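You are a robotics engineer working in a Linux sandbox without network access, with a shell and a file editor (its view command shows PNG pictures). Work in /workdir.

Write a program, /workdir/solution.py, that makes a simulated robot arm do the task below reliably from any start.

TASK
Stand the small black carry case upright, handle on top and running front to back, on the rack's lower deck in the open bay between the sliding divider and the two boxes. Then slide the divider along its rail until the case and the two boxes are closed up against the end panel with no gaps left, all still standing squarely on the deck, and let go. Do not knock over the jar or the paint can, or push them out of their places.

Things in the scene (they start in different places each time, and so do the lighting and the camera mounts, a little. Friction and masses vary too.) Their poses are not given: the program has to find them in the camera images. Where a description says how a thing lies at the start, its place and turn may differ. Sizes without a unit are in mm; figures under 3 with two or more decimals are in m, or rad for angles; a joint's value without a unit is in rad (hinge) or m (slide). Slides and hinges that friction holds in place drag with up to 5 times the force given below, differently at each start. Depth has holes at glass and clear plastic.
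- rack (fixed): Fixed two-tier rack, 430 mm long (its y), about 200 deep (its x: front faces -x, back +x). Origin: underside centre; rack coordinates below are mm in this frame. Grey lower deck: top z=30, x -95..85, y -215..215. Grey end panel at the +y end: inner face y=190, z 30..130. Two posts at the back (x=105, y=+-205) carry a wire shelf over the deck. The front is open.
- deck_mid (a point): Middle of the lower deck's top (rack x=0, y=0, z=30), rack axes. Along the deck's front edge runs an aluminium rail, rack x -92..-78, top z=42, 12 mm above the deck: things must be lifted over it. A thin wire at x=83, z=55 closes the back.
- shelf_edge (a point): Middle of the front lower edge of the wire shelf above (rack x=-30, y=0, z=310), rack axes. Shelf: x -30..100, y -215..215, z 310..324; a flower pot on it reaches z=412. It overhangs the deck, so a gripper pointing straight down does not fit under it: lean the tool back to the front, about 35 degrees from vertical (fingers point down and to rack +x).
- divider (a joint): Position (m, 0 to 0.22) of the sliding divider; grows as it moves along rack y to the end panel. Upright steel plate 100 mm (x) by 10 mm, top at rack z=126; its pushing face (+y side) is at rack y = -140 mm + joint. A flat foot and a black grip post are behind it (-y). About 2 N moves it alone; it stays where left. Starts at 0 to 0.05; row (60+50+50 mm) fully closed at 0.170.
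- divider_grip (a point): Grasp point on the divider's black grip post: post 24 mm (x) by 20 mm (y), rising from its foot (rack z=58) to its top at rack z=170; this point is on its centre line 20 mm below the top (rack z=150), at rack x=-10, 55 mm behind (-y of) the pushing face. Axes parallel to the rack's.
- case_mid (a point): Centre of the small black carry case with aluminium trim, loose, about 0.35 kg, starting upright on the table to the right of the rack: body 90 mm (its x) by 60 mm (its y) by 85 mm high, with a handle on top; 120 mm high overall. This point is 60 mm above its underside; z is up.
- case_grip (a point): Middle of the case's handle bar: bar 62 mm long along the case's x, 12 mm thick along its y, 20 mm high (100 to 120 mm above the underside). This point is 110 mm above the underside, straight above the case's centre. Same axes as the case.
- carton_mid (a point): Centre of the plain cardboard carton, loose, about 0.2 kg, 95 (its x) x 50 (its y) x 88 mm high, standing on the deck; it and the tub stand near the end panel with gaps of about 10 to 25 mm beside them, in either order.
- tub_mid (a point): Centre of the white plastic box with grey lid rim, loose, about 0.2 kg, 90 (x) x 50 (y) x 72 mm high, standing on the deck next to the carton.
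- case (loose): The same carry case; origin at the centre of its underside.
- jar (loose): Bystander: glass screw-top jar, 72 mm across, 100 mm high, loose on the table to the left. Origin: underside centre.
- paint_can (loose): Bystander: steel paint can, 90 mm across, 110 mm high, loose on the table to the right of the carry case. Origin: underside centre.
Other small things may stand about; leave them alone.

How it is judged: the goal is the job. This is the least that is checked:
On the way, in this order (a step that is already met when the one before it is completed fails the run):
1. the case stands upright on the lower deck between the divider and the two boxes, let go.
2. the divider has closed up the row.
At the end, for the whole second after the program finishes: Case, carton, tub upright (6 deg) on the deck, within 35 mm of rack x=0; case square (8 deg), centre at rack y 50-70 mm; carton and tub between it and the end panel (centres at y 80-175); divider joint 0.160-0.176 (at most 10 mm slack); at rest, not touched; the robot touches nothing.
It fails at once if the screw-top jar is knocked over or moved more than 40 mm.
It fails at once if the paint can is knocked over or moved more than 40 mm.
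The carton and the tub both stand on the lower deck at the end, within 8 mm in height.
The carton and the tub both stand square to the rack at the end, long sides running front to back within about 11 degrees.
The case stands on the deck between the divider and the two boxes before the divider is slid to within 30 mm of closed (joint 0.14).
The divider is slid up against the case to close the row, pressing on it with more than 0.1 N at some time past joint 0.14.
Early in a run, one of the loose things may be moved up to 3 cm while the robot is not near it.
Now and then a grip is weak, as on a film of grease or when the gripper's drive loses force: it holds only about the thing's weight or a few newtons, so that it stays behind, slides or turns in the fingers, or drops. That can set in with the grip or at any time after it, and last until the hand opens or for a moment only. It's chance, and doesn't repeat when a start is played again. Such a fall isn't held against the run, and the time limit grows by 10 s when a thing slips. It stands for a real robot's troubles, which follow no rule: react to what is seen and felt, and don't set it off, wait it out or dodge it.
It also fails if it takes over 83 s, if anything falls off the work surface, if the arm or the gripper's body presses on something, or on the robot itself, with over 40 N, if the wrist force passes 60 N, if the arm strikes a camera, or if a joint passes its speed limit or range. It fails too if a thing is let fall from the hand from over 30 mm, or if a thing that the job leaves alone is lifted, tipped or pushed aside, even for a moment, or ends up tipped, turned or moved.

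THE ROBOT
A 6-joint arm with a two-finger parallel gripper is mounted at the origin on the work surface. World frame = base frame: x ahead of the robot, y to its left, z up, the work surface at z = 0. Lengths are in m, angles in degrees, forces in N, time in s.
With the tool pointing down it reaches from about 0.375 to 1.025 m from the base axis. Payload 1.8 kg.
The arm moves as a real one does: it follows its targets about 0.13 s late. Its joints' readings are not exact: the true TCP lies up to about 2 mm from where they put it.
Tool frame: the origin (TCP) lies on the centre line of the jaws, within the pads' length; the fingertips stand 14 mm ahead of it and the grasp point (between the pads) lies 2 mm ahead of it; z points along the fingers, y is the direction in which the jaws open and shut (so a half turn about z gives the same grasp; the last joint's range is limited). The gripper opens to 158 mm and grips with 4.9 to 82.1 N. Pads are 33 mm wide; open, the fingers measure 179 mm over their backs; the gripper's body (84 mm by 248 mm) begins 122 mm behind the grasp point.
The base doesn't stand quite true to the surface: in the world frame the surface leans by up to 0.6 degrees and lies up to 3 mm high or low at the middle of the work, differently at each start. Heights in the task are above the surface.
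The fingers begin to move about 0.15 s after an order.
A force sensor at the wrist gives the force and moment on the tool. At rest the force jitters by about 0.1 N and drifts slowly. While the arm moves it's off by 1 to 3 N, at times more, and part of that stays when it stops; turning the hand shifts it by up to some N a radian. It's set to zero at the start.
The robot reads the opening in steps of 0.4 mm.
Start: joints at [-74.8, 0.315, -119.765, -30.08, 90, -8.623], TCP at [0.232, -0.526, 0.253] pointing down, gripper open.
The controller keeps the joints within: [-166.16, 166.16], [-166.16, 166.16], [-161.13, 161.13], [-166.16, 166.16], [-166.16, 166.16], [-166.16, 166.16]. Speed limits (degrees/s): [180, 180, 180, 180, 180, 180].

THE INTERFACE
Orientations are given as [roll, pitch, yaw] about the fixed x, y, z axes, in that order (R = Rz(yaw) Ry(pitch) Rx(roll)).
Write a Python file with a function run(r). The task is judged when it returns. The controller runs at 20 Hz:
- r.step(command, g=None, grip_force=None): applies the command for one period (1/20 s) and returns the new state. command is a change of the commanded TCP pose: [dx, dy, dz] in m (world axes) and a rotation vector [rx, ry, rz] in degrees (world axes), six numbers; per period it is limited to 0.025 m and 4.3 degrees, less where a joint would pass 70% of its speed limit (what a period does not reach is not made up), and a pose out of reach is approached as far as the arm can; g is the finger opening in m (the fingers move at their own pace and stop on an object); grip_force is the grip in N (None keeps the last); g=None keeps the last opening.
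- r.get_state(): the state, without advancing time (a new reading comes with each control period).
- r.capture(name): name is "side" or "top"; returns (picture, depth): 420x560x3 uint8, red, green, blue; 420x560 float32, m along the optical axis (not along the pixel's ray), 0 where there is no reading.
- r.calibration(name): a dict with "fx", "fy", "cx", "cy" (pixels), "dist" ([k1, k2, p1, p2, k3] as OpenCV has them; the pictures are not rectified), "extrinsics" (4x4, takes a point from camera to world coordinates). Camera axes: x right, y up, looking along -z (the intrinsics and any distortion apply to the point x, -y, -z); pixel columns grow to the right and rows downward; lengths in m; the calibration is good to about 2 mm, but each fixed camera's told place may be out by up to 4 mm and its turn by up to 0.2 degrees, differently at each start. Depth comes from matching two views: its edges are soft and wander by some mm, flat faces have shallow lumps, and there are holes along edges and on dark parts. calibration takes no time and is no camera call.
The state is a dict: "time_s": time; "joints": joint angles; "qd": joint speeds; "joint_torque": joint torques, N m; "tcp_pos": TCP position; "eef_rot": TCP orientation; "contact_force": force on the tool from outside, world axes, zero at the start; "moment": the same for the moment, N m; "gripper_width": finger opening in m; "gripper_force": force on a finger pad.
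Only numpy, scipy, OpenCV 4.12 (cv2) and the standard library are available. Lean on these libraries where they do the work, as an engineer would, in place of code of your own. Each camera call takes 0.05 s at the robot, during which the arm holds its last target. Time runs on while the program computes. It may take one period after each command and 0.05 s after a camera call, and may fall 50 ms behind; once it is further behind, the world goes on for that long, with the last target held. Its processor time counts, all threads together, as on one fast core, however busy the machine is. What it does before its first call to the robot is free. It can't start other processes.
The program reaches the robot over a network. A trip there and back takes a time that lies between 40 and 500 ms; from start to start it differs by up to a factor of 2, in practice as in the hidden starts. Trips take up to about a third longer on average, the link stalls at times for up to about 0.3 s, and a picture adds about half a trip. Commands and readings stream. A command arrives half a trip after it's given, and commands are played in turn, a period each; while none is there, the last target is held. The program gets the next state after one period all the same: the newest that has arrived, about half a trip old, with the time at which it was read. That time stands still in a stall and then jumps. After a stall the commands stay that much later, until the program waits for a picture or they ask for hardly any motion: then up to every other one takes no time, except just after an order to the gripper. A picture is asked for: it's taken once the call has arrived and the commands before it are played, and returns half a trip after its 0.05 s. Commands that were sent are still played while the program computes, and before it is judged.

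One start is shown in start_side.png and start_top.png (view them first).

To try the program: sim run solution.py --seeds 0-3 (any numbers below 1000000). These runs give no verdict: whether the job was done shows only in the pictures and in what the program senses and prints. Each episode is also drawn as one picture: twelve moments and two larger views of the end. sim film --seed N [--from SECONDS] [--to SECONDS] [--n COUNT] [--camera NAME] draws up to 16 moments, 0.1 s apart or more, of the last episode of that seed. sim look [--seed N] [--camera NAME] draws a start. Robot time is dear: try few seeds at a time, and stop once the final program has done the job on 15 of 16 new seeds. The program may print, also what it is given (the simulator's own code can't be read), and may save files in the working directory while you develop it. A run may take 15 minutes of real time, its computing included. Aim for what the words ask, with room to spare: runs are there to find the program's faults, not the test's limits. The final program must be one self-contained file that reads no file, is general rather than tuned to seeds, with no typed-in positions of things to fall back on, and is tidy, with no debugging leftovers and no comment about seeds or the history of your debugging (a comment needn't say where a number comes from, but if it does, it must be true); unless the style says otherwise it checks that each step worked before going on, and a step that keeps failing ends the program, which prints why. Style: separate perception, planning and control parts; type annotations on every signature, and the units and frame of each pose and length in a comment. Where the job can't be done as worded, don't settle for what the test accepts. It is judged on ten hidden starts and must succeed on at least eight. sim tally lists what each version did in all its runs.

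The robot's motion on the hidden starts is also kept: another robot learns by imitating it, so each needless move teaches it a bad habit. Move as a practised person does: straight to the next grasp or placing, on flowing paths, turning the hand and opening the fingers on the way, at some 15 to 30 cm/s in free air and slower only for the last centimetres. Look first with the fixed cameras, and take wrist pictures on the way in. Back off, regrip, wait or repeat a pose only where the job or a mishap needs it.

View /workdir/start_side.png

View /workdir/start_top.png

```bash
cd /workdir; ls -la; sim --help; sim run --help; sim look --help; nproc; python3 -c "import matplotlib; print('mpl')"; python3 --version
```

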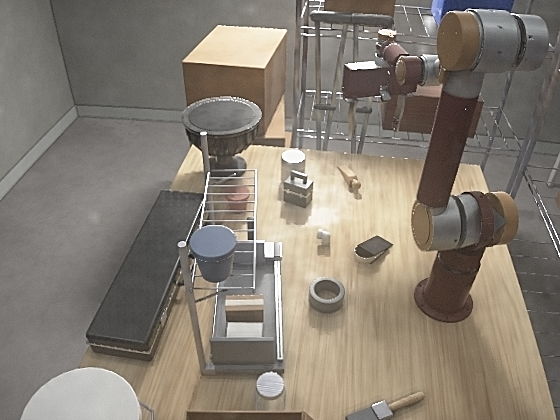

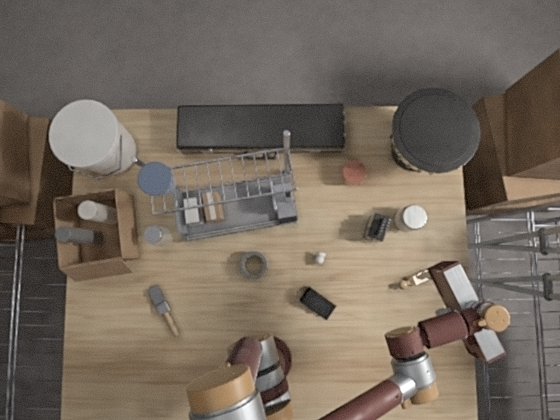

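```text
total 708
drwxr-xr-x  3 agent agent   4096 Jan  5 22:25 .
drwxr-xr-x 23 root  root    4096 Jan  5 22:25 ..
drwxr-xr-x  2 agent agent   4096 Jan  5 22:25 pics
-rw-r--r--  1 agent agent 356155 Jan  1  1970 start_side.png
-rw-r--r--  1 agent agent 354995 Jan  1  1970 start_top.png
usage: sim [-h] {run,look,film,tally} ...

positional arguments:
  {run,look,film,tally}

options:
  -h, --help            show this help message and exit
usage: sim run [-h] [--seeds SEEDS] [--film] program

positional arguments:
  program

options:
  -h, --help     show this help message and exit
  --seeds SEEDS
  --film
usage: sim look [-h] [--seed SEED] [--camera CAMERA]

options:
  -h, --help       show this help message and exit
  --seed SEED
  --camera CAMERA
4
Python 3.13.15
Traceback (most recent call last):
  File "<string>", line 1, in <module>
    import matplotlib; print('mpl')
    ^^^^^^^^^^^^^^^^^
ModuleNotFoundError: No module named 'matplotlib'
```

```bash
cd /workdir; mkdir -p data; cat > cap.py <<'E'
import numpy as np, pickle, time, glob
def run(r):
    d={'state':r.get_state(),'cal':{n:r.calibration(n) for n in('top','side')},'top':[],'side':[]}
    ts=[]
    for i in range(3):
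        for n in('top','side'):
            d[n].append(r.capture(n)); ts.append(r.get_state()['time_s'])
    key='%.5f'%np.array(d['cal']['top']['extrinsics'])[0,3]
    pickle.dump(d,open('/workdir/data/k%s.pkl'%key,'wb'))
    print('KEY',key,ts)
    print(d['state'],d['cal'])
E
sim run cap.py --seeds 0-7; ls data pics
```

```text
seed 0: ran (2.62 s)
  peaks (forces smoothed over 0.04 s; joint_speed as a share of its limit): {'wrist_N': 0.26, 'joint_speed': 0.0}
  printed:
    KEY 0.36858 [0.1667, 0.3917, 0.6, 0.825, 1.05, 1.2583]
    {'time_s': 0.0, 'joints': array([ -74.79460174,    0.60062251, -119.77730552,  -29.7002193 ,
             90.0067338 ,   -8.62688183]), 'qd': array([-0.072038  , -0.06671561, -0.05636257, -0.04879229, -0.5100026 ,
            0.00551872]), 'joint_torque': array([-8.30787736e-02, -2.47773468e+01,  3.08208457e+01, -5.47372106e+00,
           -4.64159112e-03,  3.50099626e-03]), 'tcp_pos': array([ 0.23174368, -0.52373973,  0.24824861]), 'eef_rot': array([-179.89168199,    0.6690308 ,  -66.16712733]), 'contact_force': array([0., 0., 0.]), 'moment': array([-8.93242416e-05, -1.25682062e-03,  7.60263861e-04]), 'gripper_force': 0.0, 'gripper_width': 0.157976} {'top': {'fx': 376.6892300035015, 'fy': 376.6892300035015, 'cx': 286.2699380509027, 'cy': 209.93528805380797, 'dist': array([-0.03969338,  0.        ,  0.        ,  0.        ,  0.        ]), 'extrinsics': array([[-0.005909  ,  0.99160113, -0.12919861,  0.36858095],
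           [-0.99997589, -0.00633059, -0.00285264, -0.09013871],
           [-0.00364658,  0.12917864,  0.99161463,  1.38042122],
           [ 0.        ,  0.        ,  0.        ,  1.        ]])}, 'side': {'fx': 475.0919204302839, 'fy': 475.0919204302839, 'cx': 271.03773214412814, 'cy': 215.68117434930838, 'dist': array([-0.13950741,  0.        ,  0.        ,  0.        ,  0.        ]), 'extrinsics': array([[-0.98696605,  0.11320568, -0.1143787 ,  0.37467883],
           [-0.1603094 , -0.62932451,  0.76042854,  0.91471055],
           [ 0.01410351,  0.76885313,  0.63926986,  1.03275096],
           [ 0.        ,  0.        ,  0.        ,  1.        ]])}}
seed 1: ran (2.56 s)
  peaks (forces smoothed over 0.04 s; joint_speed as a share of its limit): {'wrist_N': 2.56, 'joint_speed': 0.01}
  printed:
    KEY 0.36492 [0.1583, 0.3583, 0.575, 0.7833, 0.9917, 1.2083]
    {'time_s': 0.0, 'joints': array([ -74.7993549 ,    0.57972402, -120.28776697,  -29.74512645,
             89.99958477,   -8.6223451 ]), 'qd': array([-0.31576952,  0.98482078, -1.82689923,  1.2962071 , -0.14424348,
            0.18892714]), 'joint_torque': array([ 1.98244549e-01, -2.47071653e+01,  2.39602327e+01, -5.29961267e+00,
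            2.44856842e-02,  8.27066569e-03]), 'tcp_pos': array([ 0.23054013, -0.5196279 ,  0.2436237 ]), 'eef_rot': array([-179.83212354,    1.10974022,  -66.17537991]), 'contact_force': array([0., 0., 0.]), 'moment': array([0.01456727, 0.00971095, 0.00548911]), 'gripper_force': 0.0, 'gripper_width': 0.157976} {'top': {'fx': 376.6892300035015, 'fy': 376.6892300035015, 'cx': 286.2699380509027, 'cy': 209.93528805380797, 'dist': array([-0.03969338,  0.        ,  0.        ,  0.        ,  0.        ]), 'extrinsics': array([[-2.00958646e-02,  9.91370227e-01, -1.29542385e-01,
             3.64915694e-01],
           [-9.99796655e-01, -2.01435017e-02,  9.42628794e-04,
            -7.18694980e-02],
           [-1.67494314e-03,  1.29534986e-01,  9.91573437e-01,
             1.40160948e+00],
           [ 0.00000000e+00,  0.00000000e+00,  0.00000000e+00,
             1.00000000e+00]])}, 'side': {'fx': 475.0919204302839, 'fy': 475.0919204302839, 'cx': 271.03773214412814, 'cy': 215.68117434930838, 'dist': array([-0.13950741,  0.        ,  0.        ,  0.        ,  0.        ]), 'extrinsics': array([[-0.99139372,  0.07680228, -0.1060184 ,  0.38261674],
           [-0.13059797, -0.63645079,  0.76018061,  0.93554967],
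           [-0.00909189,  0.76748407,  0.64100354,  1.03916917],
           [ 0.        ,  0.        ,  0.        ,  1.        ]])}}
seed 2: ran (2.67 s)
  peaks (forces smoothed over 0.04 s; joint_speed as a share of its limit): {'wrist_N': 0.73, 'joint_speed': 0.0}
  printed:
    KEY 0.36052 [0.1667, 0.4, 0.6333, 0.8583, 1.0833, 1.3083]
    {'time_s': 0.0, 'joints': array([ -74.79124949,    0.3209505 , -120.30565202,  -29.71792404,
             90.00548581,   -8.62086099]), 'qd': array([-0.32401356,  0.33267456, -0.27628306,  0.44425143, -0.14855086,
           -0.15564642]), 'joint_torque': array([-1.47398399e-01, -3.85445028e+01,  2.36094493e+01, -5.34085250e+00,
           -8.52168870e-03, -6.24021355e-03]), 'tcp_pos': array([ 0.23063433, -0.51955703,  0.24589466]), 'eef_rot': array([-179.85835837,    0.89758898,  -66.1693225 ]), 'contact_force': array([0., 0., 0.]), 'moment': array([-0.00022362,  0.00211631,  0.00159589]), 'gripper_force': 0.0, 'gripper_width': 0.157976} {'top': {'fx': 376.6892300035015, 'fy': 376.6892300035015, 'cx': 286.2699380509027, 'cy': 209.93528805380797, 'dist': array([-0.03969338,  0.        ,  0.        ,  0.        ,  0.        ]), 'extrinsics': array([[ 0.01479449,  0.99079133, -0.134587  ,  0.36051706],
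           [-0.99970585,  0.0172442 ,  0.01705414, -0.06446101],
           [ 0.01921794,  0.13429511,  0.99075501,  1.40274083],
           [ 0.        ,  0.        ,  0.        ,  1.        ]])}, 'side': {'fx': 475.0919204302839, 'fy': 475.0919204302839, 'cx': 271.03773214412814, 'cy': 215.68117434930838, 'dist': array([-0.13950741,  0.        ,  0.        ,  0.        ,  0.        ]), 'extrinsics': array([[-9.86213319e-01,  1.07524023e-01, -1.25785030e-01,
             3.67864482e-01],
           [-1.65477791e-01, -6.37942271e-01,  7.52094914e-01,
             9.30303761e-01],
           [ 6.24683312e-04,  7.62540650e-01,  6.46940002e-01,
             1.06625100e+00],
           [ 0.00000000e+00,  0.00000000e+00,  0.00000000e+00,
             1.00000000e+00]])}}
seed 3: ran (2.33 s)
  peaks (forces smoothed over 0.04 s; joint_speed as a share of its limit): {'wrist_N': 2.56, 'joint_speed': 0.01}
  printed:
    KEY 0.36232 [0.1333, 0.3083, 0.475, 0.6417, 0.8167, 0.9917]
    {'time_s': 0.0, 'joints': array([ -74.78824188,    0.57936365, -120.28753435,  -29.74316349,
             90.0137649 ,   -8.62320646]), 'qd': array([-0.35718421,  1.04458468, -1.64222649,  1.37950152, -0.36725167,
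           -0.10485988]), 'joint_torque': array([-2.54369078e-01, -2.47434423e+01,  2.39169270e+01, -5.29593517e+00,
           -1.84885167e-02, -1.27032214e-03]), 'tcp_pos': array([ 0.23070847, -0.51955687,  0.24362286]), 'eef_rot': array([-179.81788167,    1.10896607,  -66.16340789]), 'contact_force': array([0., 0., 0.]), 'moment': array([-0.011468  ,  0.0017962 ,  0.00874234]), 'gripper_force': 0.0, 'gripper_width': 0.157976} {'top': {'fx': 376.6892300035015, 'fy': 376.6892300035015, 'cx': 286.2699380509027, 'cy': 209.93528805380797, 'dist': array([-0.03969338,  0.        ,  0.        ,  0.        ,  0.        ]), 'extrinsics': array([[ 0.02332798,  0.99313493, -0.11462469,  0.36232246],
           [-0.99966916,  0.02193024, -0.01344019, -0.07568746],
           [-0.01083417,  0.1149003 ,  0.99331795,  1.40102277],
           [ 0.        ,  0.        ,  0.        ,  1.        ]])}, 'side': {'fx': 475.0919204302839, 'fy': 475.0919204302839, 'cx': 271.03773214412814, 'cy': 215.68117434930838, 'dist': array([-0.13950741,  0.        ,  0.        ,  0.        ,  0.        ]), 'extrinsics': array([[-0.98786558,  0.09409357, -0.12356373,  0.34392824],
           [-0.15529474, -0.61003391,  0.77700848,  0.93943354],
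           [-0.00226656,  0.78676873,  0.61724374,  1.02319137],
           [ 0.        ,  0.        ,  0.        ,  1.        ]])}}
seed 4: ran (2.27 s)
  peaks (forces smoothed over 0.04 s; joint_speed as a share of its limit): {'wrist_N': 2.57, 'joint_speed': 0.01}
  printed:
    KEY 0.36222 [0.125, 0.2917, 0.45, 0.6083, 0.7667, 0.9333]
    {'time_s': 0.0, 'joints': array([ -74.79826662,    0.58043321, -120.28661035,  -29.7424009 ,
             90.00114337,   -8.62333564]), 'qd': array([-0.31053913,  0.98588747, -1.75489912,  1.16509493, -0.46080471,
            0.05595135]), 'joint_torque': array([ 1.65512242e-01, -2.47786685e+01,  2.39293547e+01, -5.29602762e+00,
            3.66360169e-03, -4.67655467e-03]), 'tcp_pos': array([ 0.23055648, -0.51961715,  0.24361876]), 'eef_rot': array([-179.83022168,    1.11175598,  -66.17329498]), 'contact_force': array([0., 0., 0.]), 'moment': array([ 0.00203433, -0.00380488,  0.01780498]), 'gripper_force': 0.0, 'gripper_width': 0.157976} {'top': {'fx': 376.6892300035015, 'fy': 376.6892300035015, 'cx': 286.2699380509027, 'cy': 209.93528805380797, 'dist': array([-0.03969338,  0.        ,  0.        ,  0.        ,  0.        ]), 'extrinsics': array([[ 0.01318818,  0.99085382, -0.13429366,  0.36222329],
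           [-0.99984828,  0.01153944, -0.01304812, -0.08296804],
           [-0.01137911,  0.13444536,  0.99085567,  1.40863563],
           [ 0.        ,  0.        ,  0.        ,  1.        ]])}, 'side': {'fx': 475.0919204302839, 'fy': 475.0919204302839, 'cx': 271.03773214412814, 'cy': 215.68117434930838, 'dist': array([-0.13950741,  0.        ,  0.        ,  0.        ,  0.        ]), 'extrinsics': array([[-0.99326524,  0.0826704 , -0.08117743,  0.39593642],
           [-0.11537831, -0.64175062,  0.75818466,  0.91038672],
           [ 0.01058376,  0.76244458,  0.64696696,  1.05517278],
           [ 0.        ,  0.        ,  0.        ,  1.        ]])}}
seed 5: ran (2.22 s)
  peaks (forces smoothed over 0.04 s; joint_speed as a share of its limit): {'wrist_N': 0.74, 'joint_speed': 0.0}
  printed:
    KEY 0.36248 [0.1167, 0.275, 0.425, 0.575, 0.725, 0.8833]
    {'time_s': 0.0, 'joints': array([ -74.7929725 ,    0.31913952, -120.30704432,  -29.72326318,
             90.00725365,   -8.6254358 ]), 'qd': array([-0.19707588,  0.64024903, -0.53273459,  0.16254461, -0.21932055,
           -0.02501395]), 'joint_torque': array([-1.37928844e-01, -3.84851600e+01,  2.36231650e+01, -5.33911881e+00,
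           -1.56517418e-02,  4.06239785e-03]), 'tcp_pos': array([ 0.23063181, -0.5195779 ,  0.24591703]), 'eef_rot': array([-179.8574026 ,    0.89161985,  -66.1664843 ]), 'contact_force': array([0., 0., 0.]), 'moment': array([-0.01713535, -0.00602669, -0.00146188]), 'gripper_force': 0.0, 'gripper_width': 0.157976} {'top': {'fx': 376.6892300035015, 'fy': 376.6892300035015, 'cx': 286.2699380509027, 'cy': 209.93528805380797, 'dist': array([-0.03969338,  0.        ,  0.        ,  0.        ,  0.        ]), 'extrinsics': array([[-0.01478887,  0.99211769, -0.12443385,  0.36248233],
           [-0.99986232, -0.01373692,  0.0093077 , -0.07209804],
           [ 0.00752499,  0.12455437,  0.99218425,  1.3910099 ],
           [ 0.        ,  0.        ,  0.        ,  1.        ]])}, 'side': {'fx': 475.0919204302839, 'fy': 475.0919204302839, 'cx': 271.03773214412814, 'cy': 215.68117434930838, 'dist': array([-0.13950741,  0.        ,  0.        ,  0.        ,  0.        ]), 'extrinsics': array([[-0.9902291 ,  0.07087139, -0.1200982 ,  0.35833276],
           [-0.13770536, -0.63276643,  0.76199992,  0.92287015],
           [-0.02199011,  0.77109266,  0.6363431 ,  1.05081405],
           [ 0.        ,  0.        ,  0.        ,  1.        ]])}}
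seed 6: ran (2.57 s)
  peaks (forces smoothed over 0.04 s; joint_speed as a share of its limit): {'wrist_N': 2.56, 'joint_speed': 0.01}
  printed:
    KEY 0.40021 [0.1333, 0.3167, 0.4917, 0.675, 0.85, 1.225]
    {'time_s': 0.0, 'joints': array([ -74.79964777,    0.57687413, -120.28818201,  -29.74432292,
             89.9983473 ,   -8.62123945]), 'qd': array([-0.38428734,  1.12305023, -1.65246854,  1.22712706, -0.38053418,
            0.07397175]), 'joint_torque': array([ 1.26887265e-01, -2.46550067e+01,  2.39782287e+01, -5.29264140e+00,
            2.04667181e-02,  4.01573359e-03]), 'tcp_pos': array([ 0.23053013, -0.51962605,  0.24364489]), 'eef_rot': array([-179.83361307,    1.10831608,  -66.17678283]), 'contact_force': array([0., 0., 0.]), 'moment': array([ 0.00211941, -0.01146725,  0.00790709]), 'gripper_force': 0.0, 'gripper_width': 0.157976} {'top': {'fx': 376.6892300035015, 'fy': 376.6892300035015, 'cx': 286.2699380509027, 'cy': 209.93528805380797, 'dist': array([-0.03969338,  0.        ,  0.        ,  0.        ,  0.        ]), 'extrinsics': array([[ 1.19114172e-02,  9.94275557e-01, -1.06180197e-01,
             4.00213682e-01],
           [-9.99929021e-01,  1.18723174e-02, -1.00034405e-03,
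            -8.90643484e-02],
           [ 2.65987362e-04,  1.06184576e-01,  9.94346401e-01,
             1.39600494e+00],
           [ 0.00000000e+00,  0.00000000e+00,  0.00000000e+00,
             1.00000000e+00]])}, 'side': {'fx': 475.0919204302839, 'fy': 475.0919204302839, 'cx': 271.03773214412814, 'cy': 215.68117434930838, 'dist': array([-0.13950741,  0.        ,  0.        ,  0.        ,  0.        ]), 'extrinsics': array([[-0.98894472,  0.11212624, -0.09703629,  0.38287902],
           [-0.14594134, -0.62010206,  0.77082719,  0.9173211 ],
           [ 0.02625755,  0.77646709,  0.62961052,  1.04132813],
           [ 0.        ,  0.        ,  0.        ,  1.        ]])}}
seed 7: ran (2.18 s)
  peaks (forces smoothed over 0.04 s; joint_speed as a share of its limit): {'wrist_N': 0.73, 'joint_speed': 0.0}
  printed:
    KEY 0.34412 [0.1167, 0.2583, 0.4083, 0.5583, 0.7083, 0.85]
    {'time_s': 0.0, 'joints': array([ -74.79289755,    0.32102741, -120.3072178 ,  -29.72127762,
             90.00972841,   -8.62486563]), 'qd': array([-0.33278601,  0.42445779, -0.44266601,  0.36496442, -0.08820411,
           -0.11489651]), 'joint_torque': array([-2.30712888e-01, -3.85324481e+01,  2.36081054e+01, -5.32212394e+00,
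           -2.16508284e-02, -1.21633420e-02]), 'tcp_pos': array([ 0.23064104, -0.51956111,  0.24589006]), 'eef_rot': array([-179.85435767,    0.89525129,  -66.16697107]), 'contact_force': array([0., 0., 0.]), 'moment': array([ 0.01351329, -0.00471016, -0.01247687]), 'gripper_force': 0.0, 'gripper_width': 0.157976} {'top': {'fx': 376.6892300035015, 'fy': 376.6892300035015, 'cx': 286.2699380509027, 'cy': 209.93528805380797, 'dist': array([-0.03969338,  0.        ,  0.        ,  0.        ,  0.        ]), 'extrinsics': array([[ 0.02882049,  0.98913415, -0.14416316,  0.34412486],
           [-0.99938521,  0.02563296, -0.02391972, -0.09224787],
           [-0.01996448,  0.14476391,  0.98926479,  1.38444733],
           [ 0.        ,  0.        ,  0.        ,  1.        ]])}, 'side': {'fx': 475.0919204302839, 'fy': 475.0919204302839, 'cx': 271.03773214412814, 'cy': 215.68117434930838, 'dist': array([-0.13950741,  0.        ,  0.        ,  0.        ,  0.        ]), 'extrinsics': array([[-0.99061734,  0.06786123, -0.11862603,  0.35164226],
           [-0.13382164, -0.65779415,  0.74121429,  0.90655826],
           [-0.02773179,  0.75013446,  0.6607036 ,  1.05238762],
           [ 0.        ,  0.        ,  0.        ,  1.        ]])}}
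8 run
data:
k0.34412.pkl
k0.36052.pkl
k0.36222.pkl
k0.36232.pkl
k0.36248.pkl
k0.36492.pkl
k0.36858.pkl
k0.40021.pkl

pics:
```

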